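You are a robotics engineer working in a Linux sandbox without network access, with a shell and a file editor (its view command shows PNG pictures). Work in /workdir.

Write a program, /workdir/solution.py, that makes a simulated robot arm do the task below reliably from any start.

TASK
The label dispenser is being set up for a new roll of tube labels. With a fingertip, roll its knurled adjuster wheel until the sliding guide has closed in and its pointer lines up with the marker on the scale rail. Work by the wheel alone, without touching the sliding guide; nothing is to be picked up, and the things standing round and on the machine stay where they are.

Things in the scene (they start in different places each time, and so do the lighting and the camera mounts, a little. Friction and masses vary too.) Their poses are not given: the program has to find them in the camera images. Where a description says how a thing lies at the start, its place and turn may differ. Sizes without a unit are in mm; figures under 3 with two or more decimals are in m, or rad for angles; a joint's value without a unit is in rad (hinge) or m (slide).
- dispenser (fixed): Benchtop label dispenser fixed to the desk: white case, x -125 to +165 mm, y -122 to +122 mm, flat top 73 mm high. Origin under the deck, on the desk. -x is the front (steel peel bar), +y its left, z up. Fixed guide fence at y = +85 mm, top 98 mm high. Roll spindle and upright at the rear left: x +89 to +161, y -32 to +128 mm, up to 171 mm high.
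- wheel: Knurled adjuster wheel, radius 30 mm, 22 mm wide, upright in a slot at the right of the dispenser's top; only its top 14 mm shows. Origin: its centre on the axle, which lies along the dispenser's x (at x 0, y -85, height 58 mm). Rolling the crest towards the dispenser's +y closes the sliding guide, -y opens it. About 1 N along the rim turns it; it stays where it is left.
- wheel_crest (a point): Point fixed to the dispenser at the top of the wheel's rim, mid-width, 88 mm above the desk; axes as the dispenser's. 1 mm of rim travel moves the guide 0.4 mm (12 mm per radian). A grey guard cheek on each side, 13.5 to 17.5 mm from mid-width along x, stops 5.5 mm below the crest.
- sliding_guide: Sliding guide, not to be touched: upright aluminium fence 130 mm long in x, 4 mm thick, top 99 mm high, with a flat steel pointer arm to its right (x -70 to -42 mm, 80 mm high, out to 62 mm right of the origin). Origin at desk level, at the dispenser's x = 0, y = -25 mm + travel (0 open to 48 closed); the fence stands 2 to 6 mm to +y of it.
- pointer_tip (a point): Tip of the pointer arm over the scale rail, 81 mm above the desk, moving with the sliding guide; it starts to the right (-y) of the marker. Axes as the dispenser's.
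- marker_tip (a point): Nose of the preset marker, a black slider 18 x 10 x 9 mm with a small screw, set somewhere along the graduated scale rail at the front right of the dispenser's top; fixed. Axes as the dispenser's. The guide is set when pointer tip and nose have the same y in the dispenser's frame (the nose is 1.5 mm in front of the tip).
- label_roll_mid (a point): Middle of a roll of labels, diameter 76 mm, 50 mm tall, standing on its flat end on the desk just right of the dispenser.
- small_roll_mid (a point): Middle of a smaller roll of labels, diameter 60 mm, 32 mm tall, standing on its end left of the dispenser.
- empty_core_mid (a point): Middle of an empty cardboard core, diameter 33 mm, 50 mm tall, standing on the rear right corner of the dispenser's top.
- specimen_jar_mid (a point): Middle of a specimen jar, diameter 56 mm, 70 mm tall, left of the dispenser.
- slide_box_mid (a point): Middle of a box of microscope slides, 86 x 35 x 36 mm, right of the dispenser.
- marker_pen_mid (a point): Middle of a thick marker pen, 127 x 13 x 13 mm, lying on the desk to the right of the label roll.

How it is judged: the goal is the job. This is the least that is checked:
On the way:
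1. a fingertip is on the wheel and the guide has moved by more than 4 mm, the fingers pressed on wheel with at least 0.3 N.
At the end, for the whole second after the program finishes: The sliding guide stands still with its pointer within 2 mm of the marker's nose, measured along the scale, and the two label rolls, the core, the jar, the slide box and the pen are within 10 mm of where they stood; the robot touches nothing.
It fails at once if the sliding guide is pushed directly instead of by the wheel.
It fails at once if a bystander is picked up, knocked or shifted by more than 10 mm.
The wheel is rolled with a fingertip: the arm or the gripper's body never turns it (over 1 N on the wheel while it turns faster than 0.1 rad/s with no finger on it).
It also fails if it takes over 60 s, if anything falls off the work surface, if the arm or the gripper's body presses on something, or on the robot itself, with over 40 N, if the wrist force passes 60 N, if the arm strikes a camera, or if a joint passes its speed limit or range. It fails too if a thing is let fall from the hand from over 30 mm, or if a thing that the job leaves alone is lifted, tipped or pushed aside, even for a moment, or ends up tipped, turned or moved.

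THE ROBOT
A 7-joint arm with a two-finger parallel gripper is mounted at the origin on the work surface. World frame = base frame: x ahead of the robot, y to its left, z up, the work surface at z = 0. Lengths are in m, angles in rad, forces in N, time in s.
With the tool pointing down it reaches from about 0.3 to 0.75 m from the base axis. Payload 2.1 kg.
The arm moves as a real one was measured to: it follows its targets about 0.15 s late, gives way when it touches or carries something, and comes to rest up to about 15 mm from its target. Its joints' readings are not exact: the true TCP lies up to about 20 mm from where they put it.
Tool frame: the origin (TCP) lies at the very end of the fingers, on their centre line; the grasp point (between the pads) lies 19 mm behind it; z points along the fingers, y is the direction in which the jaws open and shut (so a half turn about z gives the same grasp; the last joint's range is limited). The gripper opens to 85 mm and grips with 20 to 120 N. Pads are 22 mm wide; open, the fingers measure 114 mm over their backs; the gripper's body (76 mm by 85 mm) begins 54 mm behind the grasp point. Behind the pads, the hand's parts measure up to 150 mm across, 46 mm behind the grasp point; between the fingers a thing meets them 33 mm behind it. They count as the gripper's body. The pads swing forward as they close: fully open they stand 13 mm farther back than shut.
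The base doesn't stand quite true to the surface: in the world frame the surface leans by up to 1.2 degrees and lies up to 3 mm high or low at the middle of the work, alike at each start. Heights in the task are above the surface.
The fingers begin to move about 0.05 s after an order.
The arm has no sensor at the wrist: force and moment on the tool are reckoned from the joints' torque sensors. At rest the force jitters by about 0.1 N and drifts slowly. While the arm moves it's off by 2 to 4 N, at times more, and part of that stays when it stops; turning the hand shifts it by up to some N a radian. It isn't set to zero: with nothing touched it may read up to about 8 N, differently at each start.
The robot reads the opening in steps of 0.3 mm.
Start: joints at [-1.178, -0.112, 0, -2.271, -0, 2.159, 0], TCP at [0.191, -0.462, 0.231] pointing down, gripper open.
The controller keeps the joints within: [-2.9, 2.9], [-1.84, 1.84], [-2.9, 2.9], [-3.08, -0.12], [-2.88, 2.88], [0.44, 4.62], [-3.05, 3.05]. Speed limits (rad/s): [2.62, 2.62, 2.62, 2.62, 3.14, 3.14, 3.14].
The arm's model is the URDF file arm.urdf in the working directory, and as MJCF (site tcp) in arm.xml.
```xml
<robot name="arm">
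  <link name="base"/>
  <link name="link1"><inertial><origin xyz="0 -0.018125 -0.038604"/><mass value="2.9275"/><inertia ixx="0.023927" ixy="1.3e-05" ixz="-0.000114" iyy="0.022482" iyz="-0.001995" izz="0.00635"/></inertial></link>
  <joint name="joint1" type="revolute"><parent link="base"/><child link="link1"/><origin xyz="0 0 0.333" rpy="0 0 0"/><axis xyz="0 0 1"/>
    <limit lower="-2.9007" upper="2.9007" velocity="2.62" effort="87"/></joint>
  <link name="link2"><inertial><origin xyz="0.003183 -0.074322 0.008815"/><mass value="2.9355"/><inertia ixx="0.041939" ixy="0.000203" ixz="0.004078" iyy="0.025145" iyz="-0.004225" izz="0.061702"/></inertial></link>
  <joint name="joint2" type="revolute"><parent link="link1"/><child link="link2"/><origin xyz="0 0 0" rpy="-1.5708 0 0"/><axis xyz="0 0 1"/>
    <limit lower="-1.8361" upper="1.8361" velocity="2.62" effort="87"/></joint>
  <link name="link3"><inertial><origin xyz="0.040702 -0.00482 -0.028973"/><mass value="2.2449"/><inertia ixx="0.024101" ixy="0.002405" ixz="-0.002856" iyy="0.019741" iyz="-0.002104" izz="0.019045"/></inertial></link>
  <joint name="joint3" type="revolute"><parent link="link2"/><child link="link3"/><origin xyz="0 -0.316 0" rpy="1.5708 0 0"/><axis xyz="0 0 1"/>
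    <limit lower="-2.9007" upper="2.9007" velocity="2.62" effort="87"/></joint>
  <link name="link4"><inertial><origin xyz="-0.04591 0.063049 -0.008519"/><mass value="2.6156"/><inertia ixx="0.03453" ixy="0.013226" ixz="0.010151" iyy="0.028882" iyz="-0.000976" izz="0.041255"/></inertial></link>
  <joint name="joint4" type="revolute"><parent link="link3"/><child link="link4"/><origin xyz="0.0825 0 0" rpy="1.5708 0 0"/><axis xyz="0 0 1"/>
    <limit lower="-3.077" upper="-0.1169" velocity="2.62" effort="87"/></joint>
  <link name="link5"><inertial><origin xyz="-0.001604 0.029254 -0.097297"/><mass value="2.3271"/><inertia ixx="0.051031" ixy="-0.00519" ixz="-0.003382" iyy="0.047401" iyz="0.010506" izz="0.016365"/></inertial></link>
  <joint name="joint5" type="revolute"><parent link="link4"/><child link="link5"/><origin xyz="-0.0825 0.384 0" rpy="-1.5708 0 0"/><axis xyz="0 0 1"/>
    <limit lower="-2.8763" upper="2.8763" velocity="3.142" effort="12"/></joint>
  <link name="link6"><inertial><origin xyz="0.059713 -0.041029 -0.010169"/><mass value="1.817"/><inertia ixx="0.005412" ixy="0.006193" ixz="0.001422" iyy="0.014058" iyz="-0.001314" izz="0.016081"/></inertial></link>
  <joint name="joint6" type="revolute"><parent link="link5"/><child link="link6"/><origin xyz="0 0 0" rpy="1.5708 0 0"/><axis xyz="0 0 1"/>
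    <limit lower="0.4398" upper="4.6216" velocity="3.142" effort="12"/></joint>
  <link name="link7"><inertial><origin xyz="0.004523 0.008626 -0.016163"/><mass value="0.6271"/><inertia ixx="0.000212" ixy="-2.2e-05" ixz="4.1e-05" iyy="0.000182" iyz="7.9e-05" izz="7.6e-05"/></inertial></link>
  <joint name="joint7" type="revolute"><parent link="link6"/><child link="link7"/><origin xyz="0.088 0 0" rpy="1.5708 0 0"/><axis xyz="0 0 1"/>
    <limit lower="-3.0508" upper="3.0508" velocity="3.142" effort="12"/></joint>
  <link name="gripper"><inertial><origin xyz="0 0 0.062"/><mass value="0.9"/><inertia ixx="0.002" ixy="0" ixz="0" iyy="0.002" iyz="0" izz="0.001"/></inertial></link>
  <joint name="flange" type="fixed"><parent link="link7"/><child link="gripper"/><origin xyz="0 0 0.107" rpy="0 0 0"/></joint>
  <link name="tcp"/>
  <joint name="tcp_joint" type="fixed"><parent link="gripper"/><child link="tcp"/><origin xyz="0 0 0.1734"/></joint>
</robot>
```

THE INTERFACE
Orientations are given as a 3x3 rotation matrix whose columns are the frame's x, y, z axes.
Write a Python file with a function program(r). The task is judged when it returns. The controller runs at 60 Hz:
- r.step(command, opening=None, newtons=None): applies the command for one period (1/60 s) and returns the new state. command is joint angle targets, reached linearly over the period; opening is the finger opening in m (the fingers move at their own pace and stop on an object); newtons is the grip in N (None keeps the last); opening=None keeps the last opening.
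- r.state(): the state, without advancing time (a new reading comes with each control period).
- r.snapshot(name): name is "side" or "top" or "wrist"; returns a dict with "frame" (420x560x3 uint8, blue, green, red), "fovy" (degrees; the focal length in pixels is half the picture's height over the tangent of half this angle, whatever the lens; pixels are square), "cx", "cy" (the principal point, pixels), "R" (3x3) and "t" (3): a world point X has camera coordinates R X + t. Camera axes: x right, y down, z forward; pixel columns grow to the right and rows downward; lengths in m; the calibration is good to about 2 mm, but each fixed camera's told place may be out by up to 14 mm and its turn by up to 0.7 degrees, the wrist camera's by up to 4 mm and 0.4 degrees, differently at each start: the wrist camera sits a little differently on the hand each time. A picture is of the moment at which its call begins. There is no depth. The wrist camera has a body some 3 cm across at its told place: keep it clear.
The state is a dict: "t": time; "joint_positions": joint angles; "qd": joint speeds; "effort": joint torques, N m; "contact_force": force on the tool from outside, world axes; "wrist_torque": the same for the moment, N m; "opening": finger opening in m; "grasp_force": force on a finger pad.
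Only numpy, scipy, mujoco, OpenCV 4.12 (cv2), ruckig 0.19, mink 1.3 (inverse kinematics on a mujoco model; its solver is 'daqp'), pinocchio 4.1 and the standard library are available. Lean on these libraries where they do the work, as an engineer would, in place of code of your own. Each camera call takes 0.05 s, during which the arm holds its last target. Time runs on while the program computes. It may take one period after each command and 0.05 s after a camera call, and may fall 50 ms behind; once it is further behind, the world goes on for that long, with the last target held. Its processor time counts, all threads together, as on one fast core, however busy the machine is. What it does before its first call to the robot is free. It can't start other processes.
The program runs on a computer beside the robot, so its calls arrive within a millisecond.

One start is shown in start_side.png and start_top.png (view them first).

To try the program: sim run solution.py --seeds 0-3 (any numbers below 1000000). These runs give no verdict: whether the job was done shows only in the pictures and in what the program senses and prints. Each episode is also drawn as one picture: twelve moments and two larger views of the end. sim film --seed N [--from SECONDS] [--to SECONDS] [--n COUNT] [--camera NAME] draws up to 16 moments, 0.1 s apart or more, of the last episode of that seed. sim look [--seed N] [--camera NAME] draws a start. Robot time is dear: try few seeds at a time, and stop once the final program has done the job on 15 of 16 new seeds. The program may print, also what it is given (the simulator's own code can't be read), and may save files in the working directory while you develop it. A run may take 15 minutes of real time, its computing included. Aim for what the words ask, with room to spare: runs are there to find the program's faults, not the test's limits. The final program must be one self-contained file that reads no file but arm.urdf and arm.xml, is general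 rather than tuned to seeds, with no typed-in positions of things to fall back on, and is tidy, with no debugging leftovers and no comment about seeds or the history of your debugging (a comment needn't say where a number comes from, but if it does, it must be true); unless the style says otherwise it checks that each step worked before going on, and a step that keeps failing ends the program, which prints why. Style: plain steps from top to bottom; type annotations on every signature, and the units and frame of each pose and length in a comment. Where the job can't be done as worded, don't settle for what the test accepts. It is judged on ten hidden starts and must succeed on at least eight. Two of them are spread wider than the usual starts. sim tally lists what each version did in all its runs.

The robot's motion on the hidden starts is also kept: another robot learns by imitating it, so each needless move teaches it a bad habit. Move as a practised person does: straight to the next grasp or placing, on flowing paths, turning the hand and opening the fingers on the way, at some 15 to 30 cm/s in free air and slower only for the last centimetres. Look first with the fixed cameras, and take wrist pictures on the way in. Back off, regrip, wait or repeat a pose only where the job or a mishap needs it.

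View /workdir/start_side.png

View /workdir/start_top.png

```bash
cd /workdir; ls -la; cat arm.xml; sim --help; nproc; python -V
```

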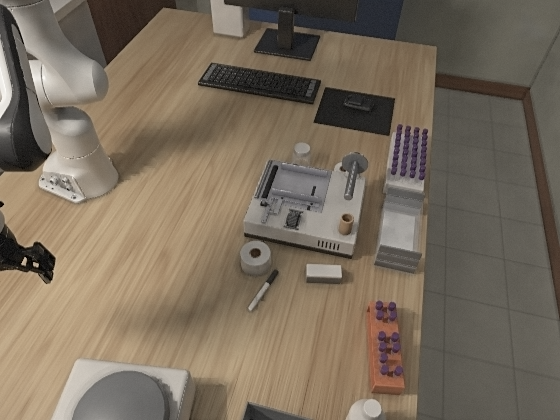

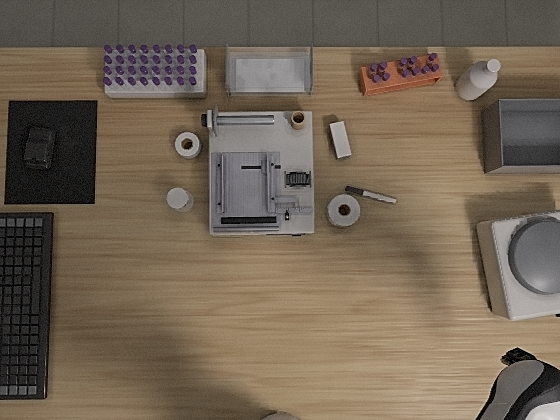

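```text
total 688
drwxr-xr-x  3 agent agent   4096 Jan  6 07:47 .
drwxr-xr-x 23 root  root    4096 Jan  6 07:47 ..
-rw-r--r--  1 agent agent   3548 Jan  1  1970 arm.urdf
-rw-r--r--  1 agent agent   2521 Jan  1  1970 arm.xml
drwxr-xr-x  2 agent agent   4096 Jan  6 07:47 pics
-rw-r--r--  1 agent agent 317630 Jan  1  1970 start_side.png
-rw-r--r--  1 agent agent 362471 Jan  1  1970 start_top.png
<mujoco model="arm">
  <compiler angle="radian" eulerseq="XYZ"/>
  <worldbody>
    <body name="link1" pos="0 0 0.333" euler="0 0 0">
      <joint name="joint1" axis="0 0 1" range="-2.9007 2.9007" armature="0.135"/>
      <inertial pos="0 -0.018125 -0.038604" mass="2.9275" fullinertia="0.023927 0.022482 0.00635 1.3e-05 -0.000114 -0.001995"/>
      <body name="link2" pos="0 0 0" euler="-1.5708 0 0">
        <joint name="joint2" axis="0 0 1" range="-1.8361 1.8361" armature="0.271"/>
        <inertial pos="0.003183 -0.074322 0.008815" mass="2.9355" fullinertia="0.041939 0.025145 0.061702 0.000203 0.004078 -0.004225"/>
        <body name="link3" pos="0 -0.316 0" euler="1.5708 0 0">
          <joint name="joint3" axis="0 0 1" range="-2.9007 2.9007" armature="0.0984"/>
          <inertial pos="0.040702 -0.00482 -0.028973" mass="2.2449" fullinertia="0.024101 0.019741 0.019045 0.002405 -0.002856 -0.002104"/>
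          <body name="link4" pos="0.0825 0 0" euler="1.5708 0 0">
            <joint name="joint4" axis="0 0 1" range="-3.077 -0.1169" armature="0.0771"/>
            <inertial pos="-0.04591 0.063049 -0.008519" mass="2.6156" fullinertia="0.03453 0.028882 0.041255 0.013226 0.010151 -0.000976"/>
            <body name="link5" pos="-0.0825 0.384 0" euler="-1.5708 0 0">
              <joint name="joint5" axis="0 0 1" range="-2.8763 2.8763" armature="0.0378"/>
              <inertial pos="-0.001604 0.029254 -0.097297" mass="2.3271" fullinertia="0.051031 0.047401 0.016365 -0.00519 -0.003382 0.010506"/>
              <body name="link6" pos="0 0 0" euler="1.5708 0 0">
                <joint name="joint6" axis="0 0 1" range="0.4398 4.6216" armature="0.0402"/>
                <inertial pos="0.059713 -0.041029 -0.010169" mass="1.817" fullinertia="0.005412 0.014058 0.016081 0.006193 0.001422 -0.001314"/>
                <body name="link7" pos="0.088 0 0" euler="1.5708 0 0">
                  <joint name="joint7" axis="0 0 1" range="-3.0508 3.0508" armature="0.0228"/>
                  <inertial pos="0.004523 0.008626 -0.016163" mass="0.6271" fullinertia="0.000212 0.000182 7.6e-05 -2.2e-05 4.1e-05 7.9e-05"/>
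                  <body name="gripper" pos="0 0 0.107" euler="0 0 0">
                    <inertial pos="0 0 0.062" mass="0.9" diaginertia="0.002 0.002 0.001"/>
                    <site name="tcp" pos="0 0 0.1734"/>
                  </body>
                </body>
              </body>
            </body>
          </body>
        </body>
      </body>
    </body>
  </worldbody>
</mujoco>usage: sim [-h] {run,look,film,tally} ...

positional arguments:
  {run,look,film,tally}

options:
  -h, --help            show this help message and exit
4
Python 3.13.15
```

```bash
cd /workdir; sim run --help; sim look --help; sim film --help; sim tally; ls pics; python -c "
import cv2
a=cv2.imread('start_top.png')[90:250,170:380];b=cv2.imread('start_side.png')[130:290,200:410]
cv2.imwrite('z.png',cv2.resize(cv2.vconcat([a,b]),None,fx=4.5,fy=4.5,interpolation=cv2.INTER_CUBIC))"
```

View /workdir/z.png

```text
usage: sim run [-h] [--seeds SEEDS] [--film] program

positional arguments:
  program

options:
  -h, --help     show this help message and exit
  --seeds SEEDS
  --film
usage: sim look [-h] [--seed SEED] [--camera CAMERA]

options:
  -h, --help       show this help message and exit
  --seed SEED
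  --camera CAMERA
usage: sim film [-h] [--seed SEED] [--from START] [--to STOP] [--n N]
                [--camera CAMERA]

options:
  -h, --help       show this help message and exit
  --seed SEED
  --from START
  --to STOP
  --n N
  --camera CAMERA
no runs yet
```

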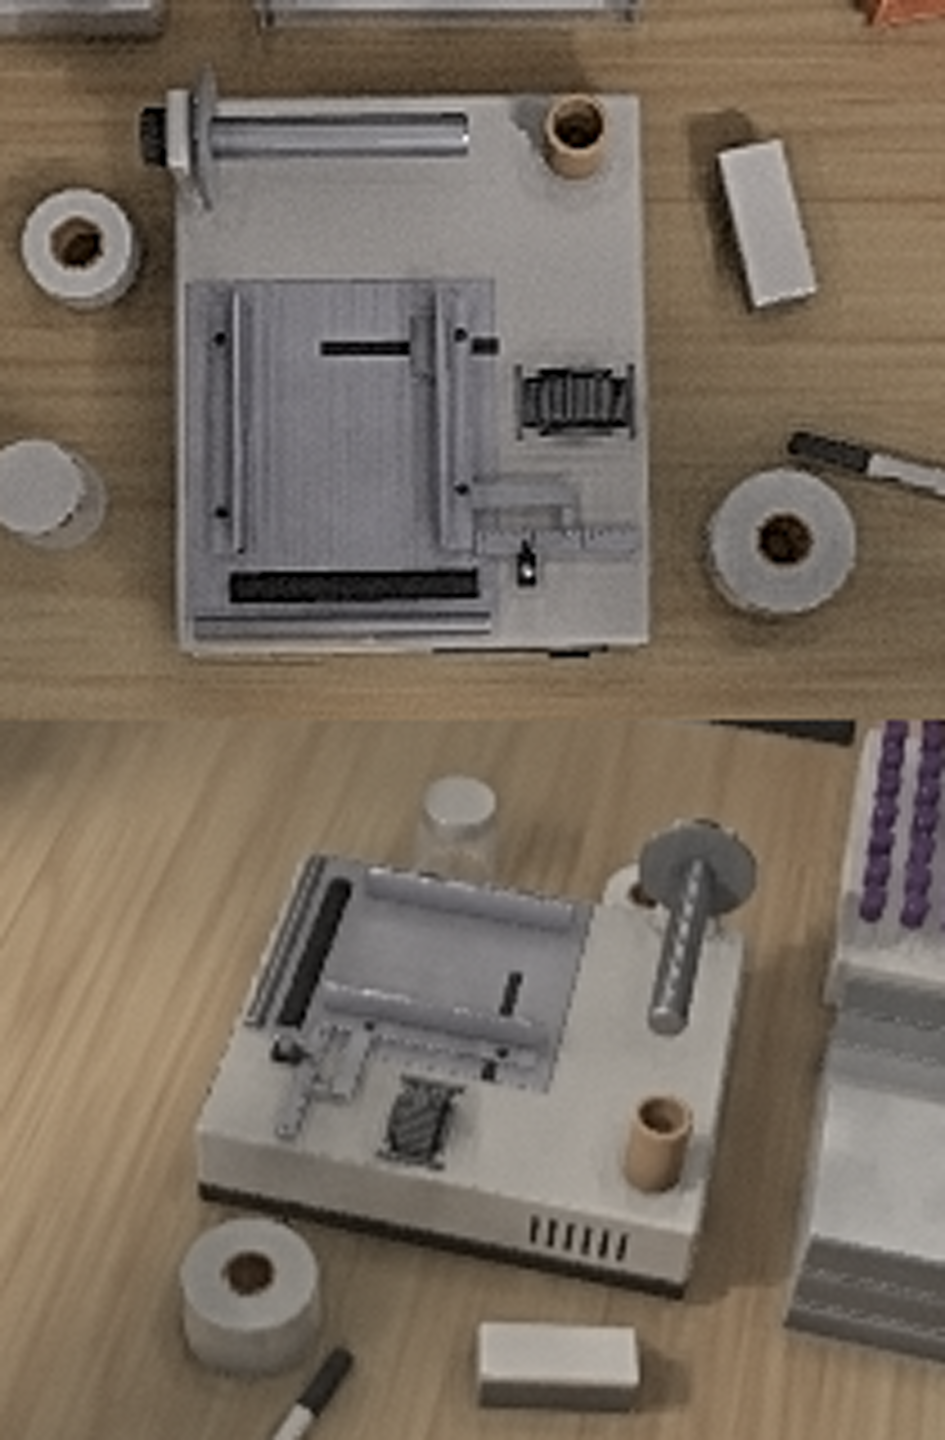

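```bash
cd /workdir; for s in 1 2 3 4 5 6; do sim look --seed $s --camera top; done; sim look --seed 1 --camera wrist; ls pics
```

```text
picture: /workdir/pics/look_1.png
picture: /workdir/pics/look_2.png
picture: /workdir/pics/look_3.png
picture: /workdir/pics/look_4.png
picture: /workdir/pics/look_5.png
picture: /workdir/pics/look_6.png
picture: /workdir/pics/look_7.png
look_1.png
look_2.png
look_3.png
look_4.png
look_5.png
look_6.png
look_7.png
```

```bash
cd /workdir; python -c "
import cv2
I=[cv2.imread(f'pics/look_{i}.png') for i in range(1,8)]
print([i.shape for i in I])
I=[cv2.resize(i,(560,420)) for i in I];I+=[I[0]*0]*2
cv2.imwrite('z.png',cv2.vconcat([cv2.hconcat(I[k*3:k*3+3]) for k in range(3)]))"
```

View /workdir/z.png

```text
[(420, 560, 3), (420, 560, 3), (420, 560, 3), (420, 560, 3), (420, 560, 3), (420, 560, 3), (420, 560, 3)]
```

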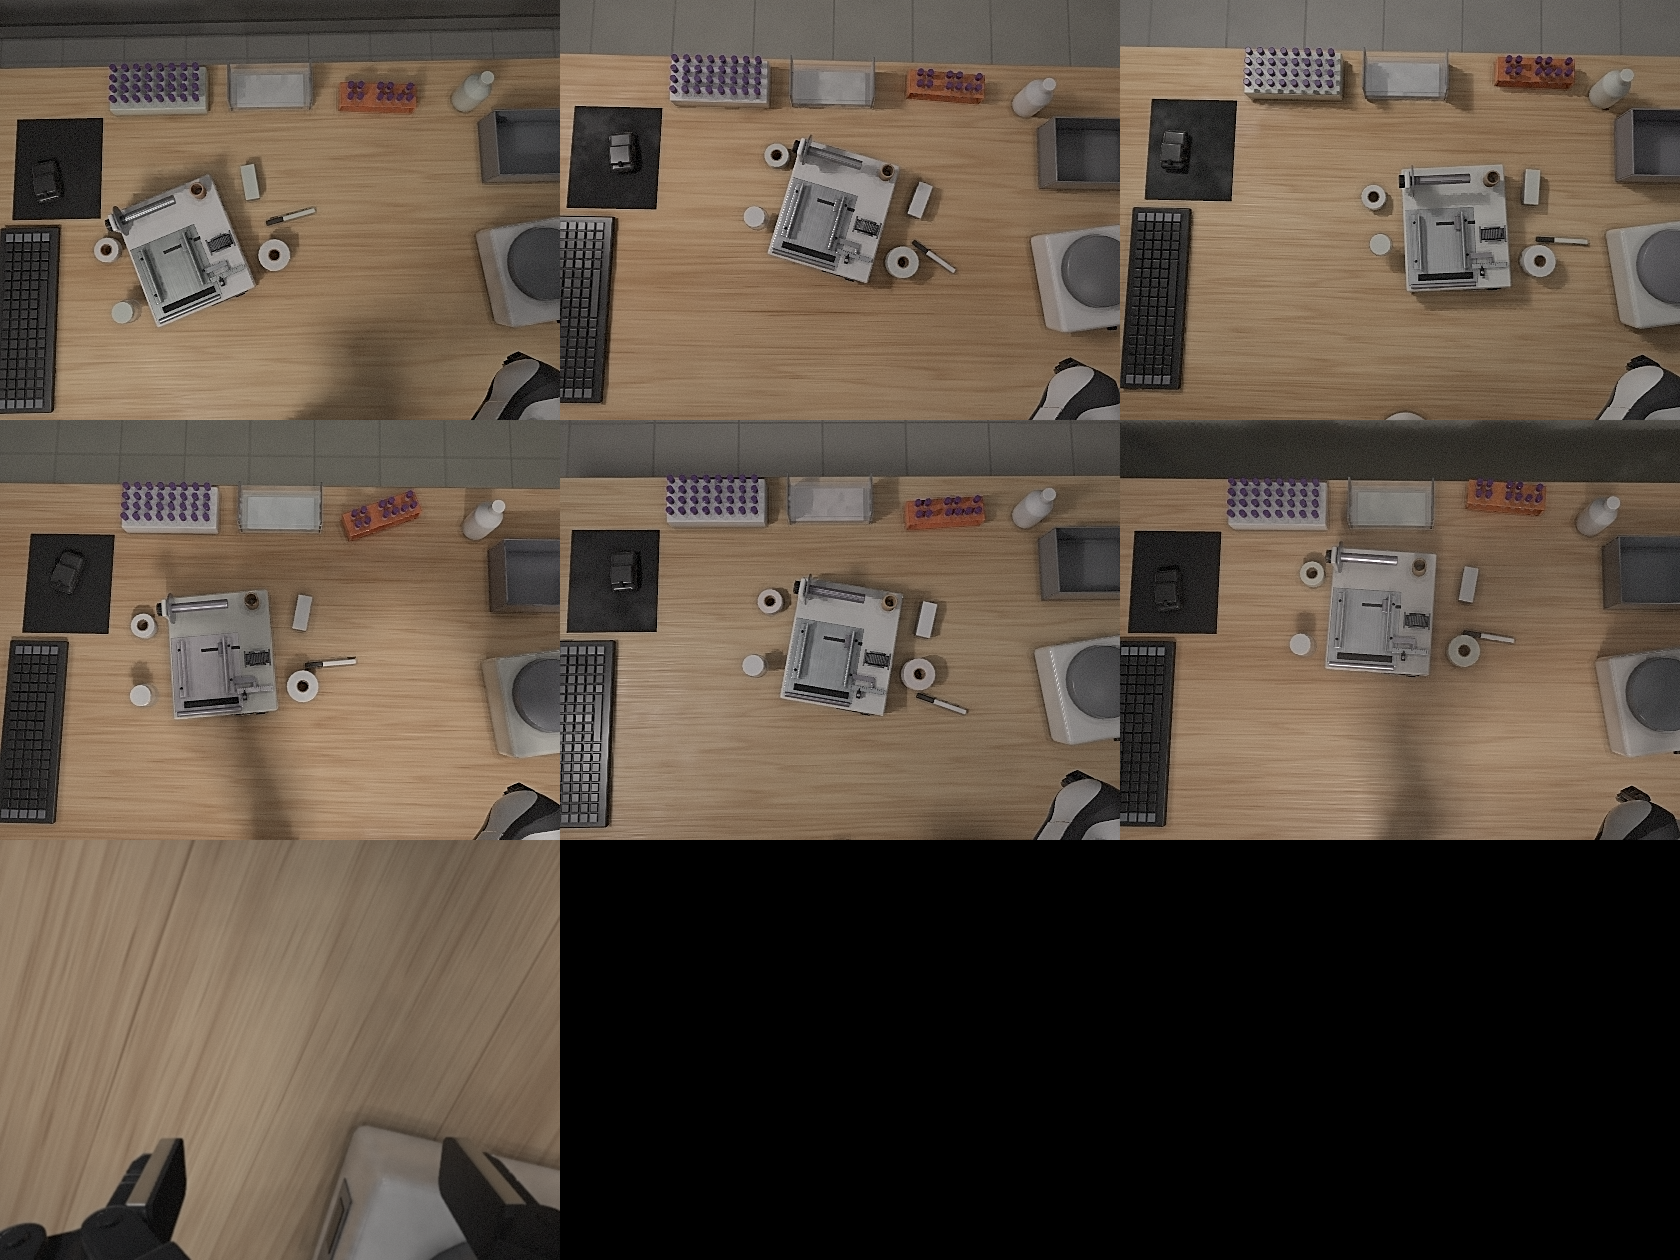

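```bash
cd /workdir; mkdir -p data; cat > probe0.py <<'E'
import pickle, glob, numpy as np
def program(r):
    d={n:r.snapshot(n) for n in ("top","side","wrist")}
    d['state']=r.state()
    k=len(glob.glob('data/start_*.pkl'))
    import time
    pickle.dump(d,open(f'data/start_{d["top"]["t"][0]:.5f}.pkl','wb'))
    np.set_printoptions(precision=4,suppress=True)
    for n in ("top","side","wrist"):
        s=d[n];print(n,s['fovy'],s['cx'],s['cy'],-np.array(s['R']).T@s['t'],np.array(s['R']).ravel(), list(s))
    print(d['state'])
E
sim run probe0.py --seeds 1-4; ls data
```

```text
seed 1: ran (1.45 s)
  peaks (forces smoothed over 0.04 s; joint_speed as a share of its limit): {'wrist_N': 0.09, 'joint_speed': 0.0}
  printed:
    top 45.65273918802233 282.6073774879562 208.50064101969284 [ 0.3972 -0.0014  1.2348] [-0.0199 -0.9997 -0.0129 -0.9898  0.0216 -0.1406  0.1408  0.01   -0.99  ] ['frame', 'fovy', 'cx', 'cy', 'R', 't']
    side 50.92452734007175 282.49290436675943 207.69155837126792 [ 0.749  -0.7504  0.9289] [ 0.9745  0.2242 -0.0053  0.1625 -0.7224 -0.6721 -0.1545  0.6541 -0.7405] ['frame', 'fovy', 'cx', 'cy', 'R', 't']
    wrist 51.319143810995286 278.38608755398207 212.29421008351514 [ 0.1488 -0.3958  0.3725] [ 0.9239  0.3826  0.0001  0.3649 -0.8812  0.3006  0.1151 -0.2777 -0.9537] ['frame', 'fovy', 'cx', 'cy', 'R', 't']
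    {'t': 0.15, 'joint_positions': array([-1.178 , -0.1082,  0.    , -2.2702, -0.    ,  2.1593, -0.    ]), 'qd': array([ 0.0004, -0.0025, -0.0008, -0.0005,  0.0008,  0.001 ,  0.0006]), 'effort': array([  0.2828, -28.33  ,   0.1214,  22.8292,   0.7004,   2.1963,
            -0.0837]), 'contact_force': array([-0.0601, -3.4216, -1.0051]), 'wrist_torque': array([-0.0069,  0.0114, -0.0443]), 'grasp_force': 0.0, 'opening': 0.08544900000000001}
seed 2: ran (1.45 s)
  peaks (forces smoothed over 0.04 s; joint_speed as a share of its limit): {'wrist_N': 0.09, 'joint_speed': 0.0}
  printed:
    top 45.65273918802233 282.6073774879562 208.50064101969284 [0.4153 0.0112 1.251 ] [ 0.0104 -0.9998  0.0195 -0.9901 -0.0131 -0.1395  0.1397 -0.0179 -0.99  ] ['frame', 'fovy', 'cx', 'cy', 'R', 't']
    side 50.92452734007175 282.49290436675943 207.69155837126792 [ 0.7479 -0.7425  0.9526] [ 0.9698  0.2417  0.0321  0.2036 -0.7305 -0.6518 -0.1341  0.6387 -0.7577] ['frame', 'fovy', 'cx', 'cy', 'R', 't']
    wrist 51.319143810995286 278.38608755398207 212.29421008351514 [ 0.1488 -0.3958  0.3725] [ 0.9239  0.3826  0.0001  0.3649 -0.8812  0.3006  0.1151 -0.2777 -0.9537] ['frame', 'fovy', 'cx', 'cy', 'R', 't']
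    {'t': 0.15, 'joint_positions': array([-1.178 , -0.1082,  0.    , -2.2702,  0.    ,  2.1593,  0.    ]), 'qd': array([-0.0021,  0.0009,  0.0005,  0.0002, -0.0016,  0.0008, -0.0023]), 'effort': array([ -0.2663, -29.5517,  -0.3908,  24.7846,   0.4237,   2.7294,
            -0.0111]), 'contact_force': array([-0.2738, -0.5573, -3.8119]), 'wrist_torque': array([ 0.128 , -0.2994,  0.0326]), 'grasp_force': 0.0, 'opening': 0.08544900000000001}
seed 3: ran (1.45 s)
  peaks (forces smoothed over 0.04 s; joint_speed as a share of its limit): {'wrist_N': 0.09, 'joint_speed': 0.0}
  printed:
    top 45.65273918802233 282.6073774879562 208.50064101969284 [ 0.4285 -0.0043  1.2481] [ 0.0237 -0.9997 -0.0084 -0.994  -0.0227 -0.1071  0.1069  0.0109 -0.9942] ['frame', 'fovy', 'cx', 'cy', 'R', 't']
    side 50.92452734007175 282.49290436675943 207.69155837126792 [ 0.7292 -0.7326  0.9167] [ 0.9686  0.2473  0.0236  0.1999 -0.7192 -0.6655 -0.1476  0.6493 -0.7461] ['frame', 'fovy', 'cx', 'cy', 'R', 't']
    wrist 51.319143810995286 278.38608755398207 212.29421008351514 [ 0.1488 -0.3958  0.3725] [ 0.9239  0.3826  0.0001  0.3649 -0.8812  0.3006  0.1151 -0.2777 -0.9537] ['frame', 'fovy', 'cx', 'cy', 'R', 't']
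    {'t': 0.15, 'joint_positions': array([-1.178 , -0.1082,  0.    , -2.2702, -0.    ,  2.1593, -0.    ]), 'qd': array([-0.0009, -0.0009,  0.0004,  0.0003,  0.0011,  0.0014,  0.0008]), 'effort': array([ -1.2349, -26.7661,  -1.3934,  22.4422,   0.5597,   2.2609,
            -0.0014]), 'contact_force': array([1.3056, 0.6768, 1.5332]), 'wrist_torque': array([-0.0122, -0.0936,  0.051 ]), 'grasp_force': 0.0, 'opening': 0.08544900000000001}
seed 4: ran (1.45 s)
  peaks (forces smoothed over 0.04 s; joint_speed as a share of its limit): {'wrist_N': 0.09, 'joint_speed': 0.0}
  printed:
    top 45.65273918802233 282.6073774879562 208.50064101969284 [ 0.4015 -0.0149  1.2324] [ 0.0083 -0.9997 -0.0228 -0.9894 -0.0049 -0.1453  0.1452  0.0238 -0.9891] ['frame', 'fovy', 'cx', 'cy', 'R', 't']
    side 50.92452734007175 282.49290436675943 207.69155837126792 [ 0.7637 -0.7815  0.9436] [ 0.9551  0.296   0.0147  0.226  -0.6955 -0.6821 -0.1917  0.6547 -0.7311] ['frame', 'fovy', 'cx', 'cy', 'R', 't']
    wrist 51.319143810995286 278.38608755398207 212.29421008351514 [ 0.1488 -0.3958  0.3725] [ 0.9239  0.3826  0.0001  0.3649 -0.8812  0.3006  0.1151 -0.2777 -0.9537] ['frame', 'fovy', 'cx', 'cy', 'R', 't']
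    {'t': 0.15, 'joint_positions': array([-1.178 , -0.1082,  0.    , -2.2702, -0.    ,  2.1593, -0.    ]), 'qd': array([ 0.0007, -0.0006,  0.0011, -0.001 , -0.0006,  0.0028, -0.0004]), 'effort': array([  1.5411, -28.0787,   1.3281,  23.822 ,   1.474 ,   2.6571,
             0.151 ]), 'contact_force': array([-4.3158, -1.0067, -0.8797]), 'wrist_torque': array([-0.1907,  0.6048,  0.2006]), 'grasp_force': 0.0, 'opening': 0.08544900000000001}
4 run
start_-0.00404.pkl
start_-0.01760.pkl
start_0.00992.pkl
start_0.02247.pkl
```

```bash
cd /workdir; cat > t.py <<'E'
import pickle,glob,numpy as np,mujoco,cv2
np.set_printoptions(precision=4,suppress=True)
m=mujoco.MjModel.from_xml_path('arm.xml');d=mujoco.MjData(m)
out=[]
for f in sorted(glob.glob('data/start*')):
    D=pickle.load(open(f,'rb'));d.qpos[:]=D['state']['joint_positions'];mujoco.mj_forward(m,d)
    p=d.site_xpos[0];R=d.site_xmat[0].reshape(3,3);s=D['wrist'];Rc=np.array(s['R']);c=-Rc.T@s['t']
    print(p,R,R.T@(c-p),R.T@Rc.T,sep='\n')
    out.append(s['frame'])
cv2.imwrite('z.png',cv2.vconcat([cv2.hconcat(out[:2]),cv2.hconcat(out[2:])]))
E
python t.py
```

View /workdir/z.png

```text
[ 0.1914 -0.4619  0.2299]
[[ 0.3828 -0.9238 -0.001 ]
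 [-0.9238 -0.3828  0.0025]
 [-0.0027 -0.     -1.    ]]
[-0.0777  0.0141 -0.1424]
[[ 0.0002  0.9529  0.3032]
 [-1.      0.0002 -0.    ]
 [-0.0001 -0.3032  0.9529]]
[ 0.1914 -0.4619  0.2299]
[[ 0.3828 -0.9238 -0.001 ]
 [-0.9238 -0.3828  0.0025]
 [-0.0027 -0.     -1.    ]]
[-0.0777  0.0141 -0.1424]
[[ 0.0002  0.9529  0.3032]
 [-1.      0.0002 -0.    ]
 [-0.0001 -0.3032  0.9529]]
[ 0.1914 -0.4619  0.2299]
[[ 0.3828 -0.9238 -0.001 ]
 [-0.9238 -0.3828  0.0025]
 [-0.0027 -0.     -1.    ]]
[-0.0777  0.0141 -0.1424]
[[ 0.0002  0.9529  0.3032]
 [-1.      0.0002 -0.    ]
 [-0.0001 -0.3032  0.9529]]
[ 0.1914 -0.4619  0.2299]
[[ 0.3828 -0.9238 -0.001 ]
 [-0.9238 -0.3828  0.0025]
 [-0.0027 -0.     -1.    ]]
[-0.0777  0.0141 -0.1424]
[[ 0.0002  0.9529  0.3032]
 [-1.      0.0002 -0.    ]
 [-0.0001 -0.3032  0.9529]]
```

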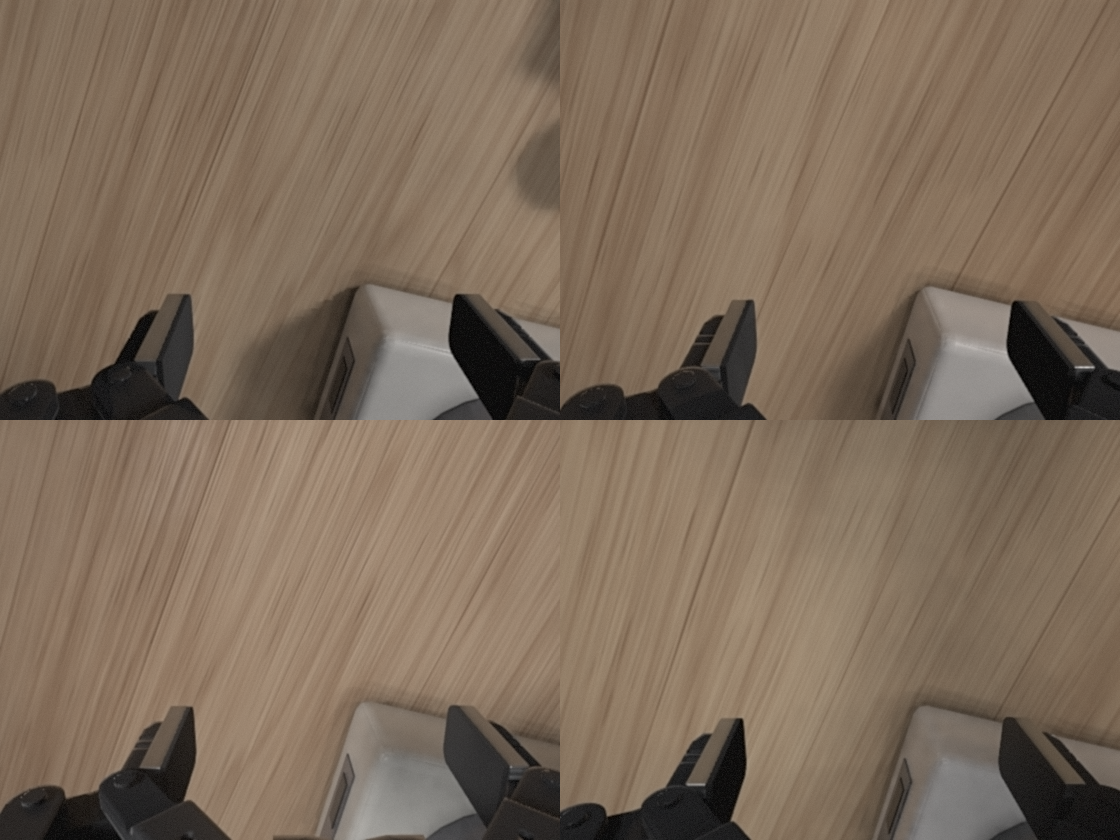

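```bash
cd /workdir; cat > common.py <<'E'
import pickle,glob,numpy as np,mujoco,cv2,time
from scipy.spatial.transform import Rotation as Rot
np.set_printoptions(precision=4,suppress=True,linewidth=160)
def Kof(s):
    f=210/np.tan(np.radians(s['fovy'])/2); return np.array([[f,0,s['cx']],[0,f,s['cy']],[0,0,1]])
def Tof(s):
    T=np.eye(4);T[:3,:3]=s['R'];T[:3,3]=s['t'];return T
def pose(x,y,z,yaw):
    T=np.eye(4);T[:3,:3]=Rot.from_euler('z',yaw).as_matrix();T[:3,3]=x,y,z;return T
def rectify(img,K,T,z,x0,x1,y0,y1,res):
    # rows go from x1 down to x0; columns from y1 down to y0
    A=np.array([[0,-res,x1],[-res,0,y1],[0,0,z],[0,0,1]])
    H=K@T[:3]@A
    return cv2.warpPerspective(img,H,(int(round((y1-y0)/res))+1,int(round((x1-x0)/res))+1),flags=cv2.INTER_CUBIC|cv2.WARP_INVERSE_MAP)
PATCH=[((-125,165,-122,122),.8),((-122,68,-42,118),.55),((-103,-87,-33,97),.1),((-17,17,-115,-55),.25),((28,36,-2,48),.1)]
def coarse(s):
    res=.003
    img=rectify(s['frame'],Kof(s),Tof(s),.075,.1,1.0,-.55,.55,res).astype(np.float32)
    g=cv2.GaussianBlur(img[...,0],(0,0),.8)
    n=141;c=70
    tpl=np.full((n,n),.4,np.float32)
    X,Y=np.meshgrid((c-np.arange(n))*3.,(c-np.arange(n))*3.,indexing='ij')
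    for (a,b,e,f),v in PATCH: tpl[(X>=a)&(X<=b)&(Y>=e)&(Y<=f)]=v
    tpl=cv2.GaussianBlur(tpl,(0,0),.8)
    hp=lambda a:a-cv2.GaussianBlur(a,(0,0),8)
    g=hp(g);tpl=hp(tpl)
    best=[]
    for a in range(-60,61,2):
        t=cv2.warpAffine(tpl,cv2.getRotationMatrix2D((c,c),a,1),(n,n))
        _,v,_,l=cv2.minMaxLoc(cv2.matchTemplate(g,t,cv2.TM_CCOEFF_NORMED))
        best.append((v,1.0-(l[1]+c)*res,.55-(l[0]+c)*res,a))
    v,x,y,a=max(best)
    return v,pose(x,y,0,np.radians(a))
E
cat > t.py <<'E'
from common import *
out=[]
for f in sorted(glob.glob('data/start*')):
    D=pickle.load(open(f,'rb'));s=D['top'];t=time.process_time();v,T=coarse(s);print(v,T[:3,3],np.degrees(np.arctan2(T[1,0],T[0,0])),time.process_time()-t)
    out.append(rectify(s['frame'],Kof(s),Tof(s)@T,.075,-.15,.2,-.15,.15,.0005))
cv2.imwrite('z.png',cv2.vconcat([cv2.hconcat(out[:2]),cv2.hconcat(out[2:])]))
E
python t.py
```

View /workdir/z.png

```text
0.529200553894043 [ 0.493 -0.119  0.   ] 4.0 0.23035801699999991
0.5328028798103333 [0.562 0.016 0.   ] -15.999999999999996 0.09067204499999981
0.45634040236473083 [0.493 0.157 0.   ] 6.000000000000001 0.09050490600000005
0.5419597625732422 [0.454 0.235 0.   ] 22.0 0.09016088499999997
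```

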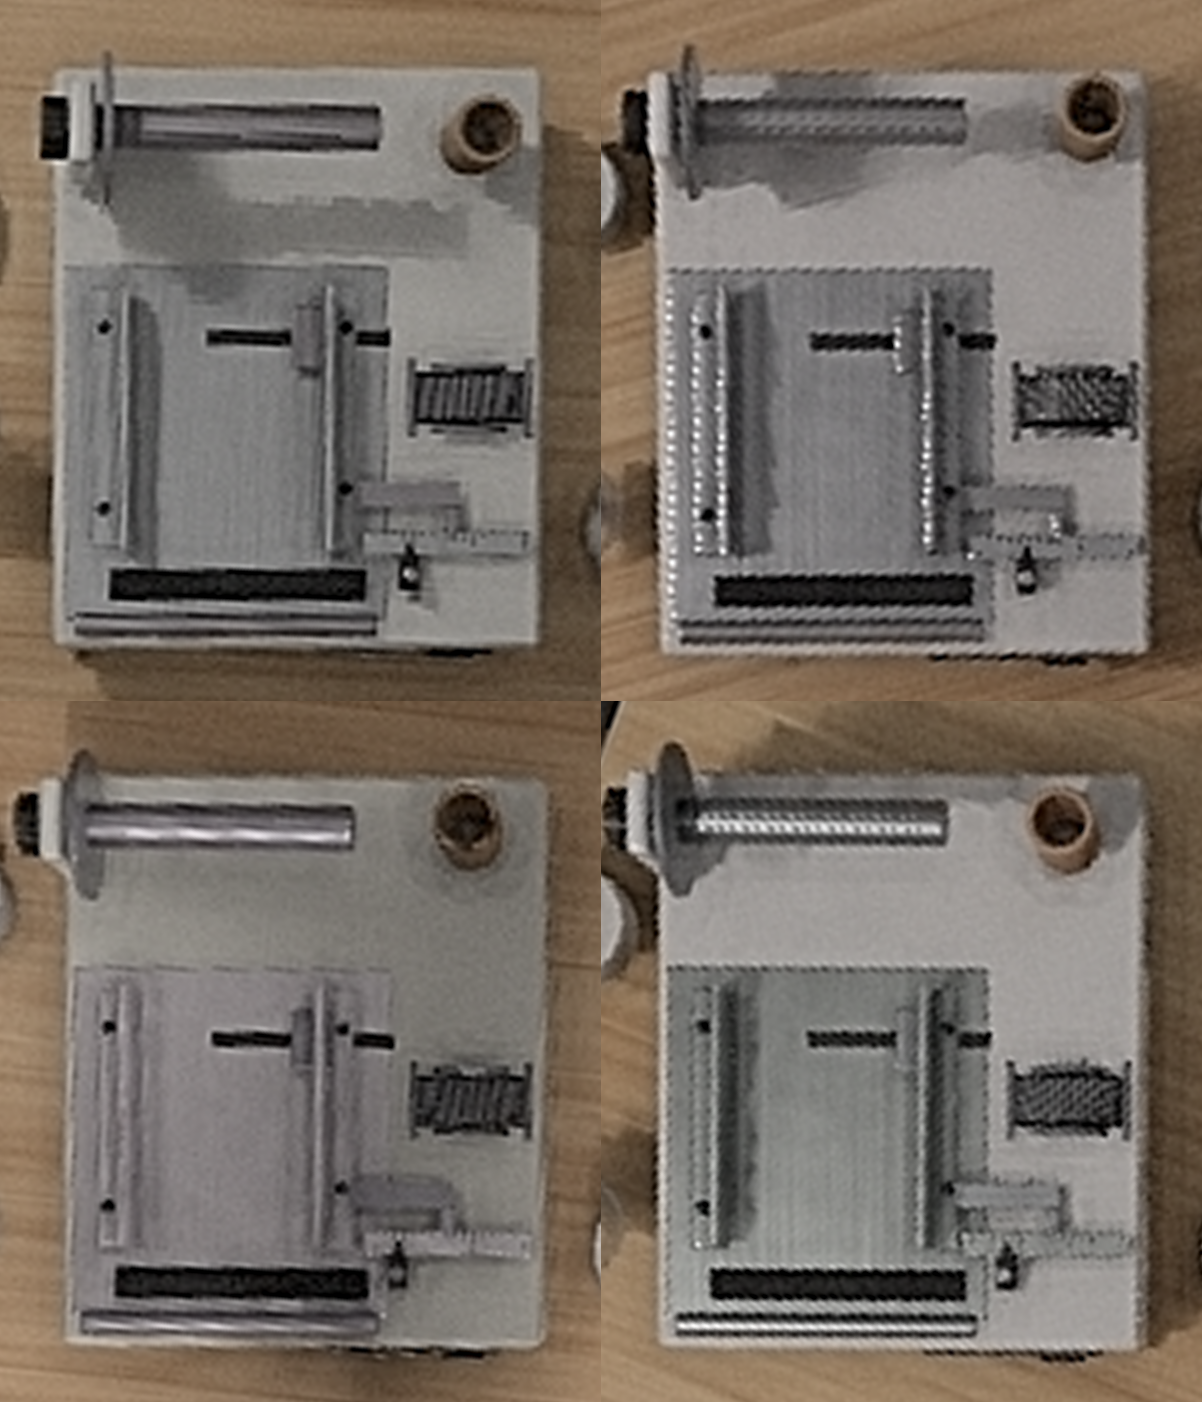

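```bash
cd /workdir; cat > probe1.py <<'E'
exec(open('common.py').read())
m=mujoco.MjModel.from_xml_path('arm.xml');d=mujoco.MjData(m)
def fk(q):
    d.qpos[:]=q;mujoco.mj_kinematics(m,d);mujoco.mj_comPos(m,d)
    T=np.eye(4);T[:3,:3]=d.site_xmat[0].reshape(3,3);T[:3,3]=d.site_xpos[0];return T
def ik(T,q):
    q=q.copy()
    for _ in range(3):
        C=fk(q);J=np.zeros((6,7));mujoco.mj_jacSite(m,d,J[:3],J[3:],0)
        e=np.r_[T[:3,3]-C[:3,3],Rot.from_matrix(T[:3,:3]@C[:3,:3].T).as_rotvec()]
        J[:,2]=0
        q+=np.linalg.lstsq(J,e,rcond=None)[0]
    return q
DOWN=np.diag([1.,-1,-1,1])
def program(r):
    top=r.snapshot('top');v,W=coarse(top)
    log=[];pics=[]
    q=np.array(r.state()['joint_positions']);cur=fk(q)
    def go(p,dur,hold=.6,yaw=0):
        nonlocal q,cur
        G=W@pose(*p,yaw)@DOWN;rv=Rot.from_matrix(G[:3,:3]@cur[:3,:3].T).as_rotvec();n=int(dur*60)
        for i in range(1,n+1+int(hold*60)):
            u=min(1,i/n);s=u**3*(10-15*u+6*u*u);T=np.eye(4);T[:3,3]=cur[:3,3]+s*(G[:3,3]-cur[:3,3]);T[:3,:3]=Rot.from_rotvec(rv*s).as_matrix()@cur[:3,:3]
            q=ik(T,q);st=r.step(q,opening=0,newtons=40);log.append((q.copy(),st))
        cur=G
        pics.append((r.state(),r.snapshot('wrist')))
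        print(p,(fk(st['joint_positions'])[:3,3]-G[:3,3])*1000,st['joint_positions']-q,st['contact_force'])
    go((0,-.085,.26),3.2)
    go((0,0,.26),1)
    go((0,-.15,.19),1.3)
    go((0,-.085,.19),1)
    go((0.04,-.085,.15),1)
    go((0,-.085,.135),1)
    go((0,-.105,.135),.8)
    go((0,-.065,.135),1.5)
    go((0,-.105,.135),1.5)
    go((0,-.085,.145),1,yaw=.6)
    pickle.dump(dict(top=top,W=W,log=log,pics=pics),open(f'data/hover_{top["t"][0]:.5f}.pkl','wb'))
E
sim run probe1.py --seeds 2-3; cat > t.py <<'E'
from common import *
for k,f in enumerate(sorted(glob.glob('data/hover*'))):
    D=pickle.load(open(f,'rb'));I=[p[1]['frame'] for p in D['pics']];I=I[:8]+I[9:]
    cv2.imwrite(f'z{k}.png',cv2.vconcat([cv2.hconcat(I[k*3:k*3+3]) for k in range(3)]))
E
python t.py
```

View /workdir/z0.png

View /workdir/z1.png

```text
seed 2: ran (21.2 s, 0.05 s of it while the program computed)
  peaks (forces smoothed over 0.04 s; joint_speed as a share of its limit): {'wrist_N': 1.31, 'joint_speed': 0.31}
  printed:
    (0, -0.085, 0.26) [ 1.6277 -0.0206 -2.9384] [-0.0172 -0.0104  0.0176 -0.0262  0.      0.0397 -0.0007] [ 0.0834 -1.7644 -2.7014]
    (0, 0, 0.26) [ 1.6855 -0.2272 -3.0205] [-0.0148 -0.01    0.0142 -0.0262  0.      0.0397 -0.0208] [-0.989  -0.1166 -3.3412]
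    (0, -0.15, 0.19) [-2.3617  1.0132 -0.647 ] [ 0.0099  0.0067 -0.009   0.0114  0.     -0.024   0.0182] [-0.9563  1.1416 -2.8807]
    (0, -0.085, 0.19) [-6.4089  0.8231 -1.0204] [-0.0062 -0.0084  0.0062 -0.0107  0.     -0.01   -0.0219] [-0.245  -2.5845 -4.3766]
    (0.04, -0.085, 0.15) [-4.0199  2.0216 -2.1528] [ 0.0021 -0.0022  0.0004 -0.0071  0.     -0.0046 -0.0111] [-1.3515 -0.3735 -4.2812]
    (0, -0.085, 0.135) [ 0.2773 -1.6896 -3.6758] [-0.0035  0.021   0.0005  0.0242  0.     -0.0263 -0.0219] [ 2.3292 -0.6862 -4.0572]
    (0, -0.105, 0.135) [ 1.1582  1.1814 -4.2102] [ 0.0037  0.0235 -0.0011  0.026   0.     -0.0261  0.0147] [ 0.9811  1.2361 -4.0455]
    (0, -0.065, 0.135) [-3.6306 -1.0969 -3.6833] [-0.0052  0.0072  0.0025  0.0034  0.     -0.0134 -0.0235] [-0.1721 -0.7546 -2.4253]
    (0, -0.105, 0.135) [ 2.1843  1.8025 -4.4091] [ 0.0051  0.0235 -0.0012  0.0243  0.     -0.0197  0.0203] [ 0.7522  1.3506 -4.2646]
    (0, -0.085, 0.145) [ 2.4125 -0.6022 -5.1408] [-0.0034  0.0162  0.0027  0.0073  0.      0.007   0.0174] [-0.7677 -0.9297 -5.0808]
seed 3: ran (21.2 s, 0.05 s of it while the program computed)
  peaks (forces smoothed over 0.04 s; joint_speed as a share of its limit): {'wrist_N': 1.21, 'joint_speed': 0.31}
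  printed:
    (0, -0.085, 0.26) [ 1.5199  0.0113 -2.979 ] [-0.0134 -0.0105  0.0145 -0.0261  0.      0.0389  0.0184] [-1.879  -1.3566 -0.3054]
    (0, 0, 0.26) [ 5.244  -1.6639 -3.0187] [-0.0125  0.0169  0.012   0.0103  0.      0.0094 -0.0212] [ 1.8435  0.579  -1.1397]
    (0, -0.15, 0.19) [-3.8828  2.1659 -2.4472] [ 0.0087 -0.0021 -0.0084 -0.0071  0.     -0.0056  0.0178] [-1.025  -0.0831  0.1173]
    (0, -0.085, 0.19) [-0.1    -0.1597 -3.0486] [-0.006   0.0205  0.0055  0.0237  0.     -0.0279 -0.0223] [ 1.1627  0.2512 -0.6606]
    (0.04, -0.085, 0.15) [-4.757   0.4941 -2.1809] [-0.0079 -0.0022  0.0055 -0.0067  0.     -0.0066 -0.0235] [-2.3045  0.5532 -0.1602]
    (0, -0.085, 0.135) [ 0.9888  1.3619 -3.8089] [ 0.0034  0.0216 -0.0003  0.0246  0.     -0.027   0.0072] [ 1.9841  0.3112 -0.8087]
    (0, -0.105, 0.135) [-4.0856  3.4409 -1.8797] [ 0.0033 -0.0021 -0.0006 -0.005   0.     -0.0109  0.0193] [ 0.4312  2.3169 -1.1037]
    (0, -0.065, 0.135) [-0.0395 -1.7409 -4.1876] [-0.0057  0.0232  0.0025  0.0255  0.     -0.027  -0.024 ] [ 1.9131 -2.0787 -0.2392]
    (0, -0.105, 0.135) [-3.685   3.9233 -1.1096] [ 0.0046 -0.0071 -0.0008 -0.0115  0.     -0.0023  0.0201] [0.3817 2.1145 0.6905]
    (0, -0.085, 0.145) [ 5.4189 -2.7454 -5.2251] [-0.0036  0.0224  0.0026  0.0138  0.      0.0125  0.0172] [-0.2755 -1.6915 -0.4067]
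seed 2 drawn, picture: /workdir/pics/film_6_2.png
seed 3 drawn, picture: /workdir/pics/film_6_3.png
2 run
```

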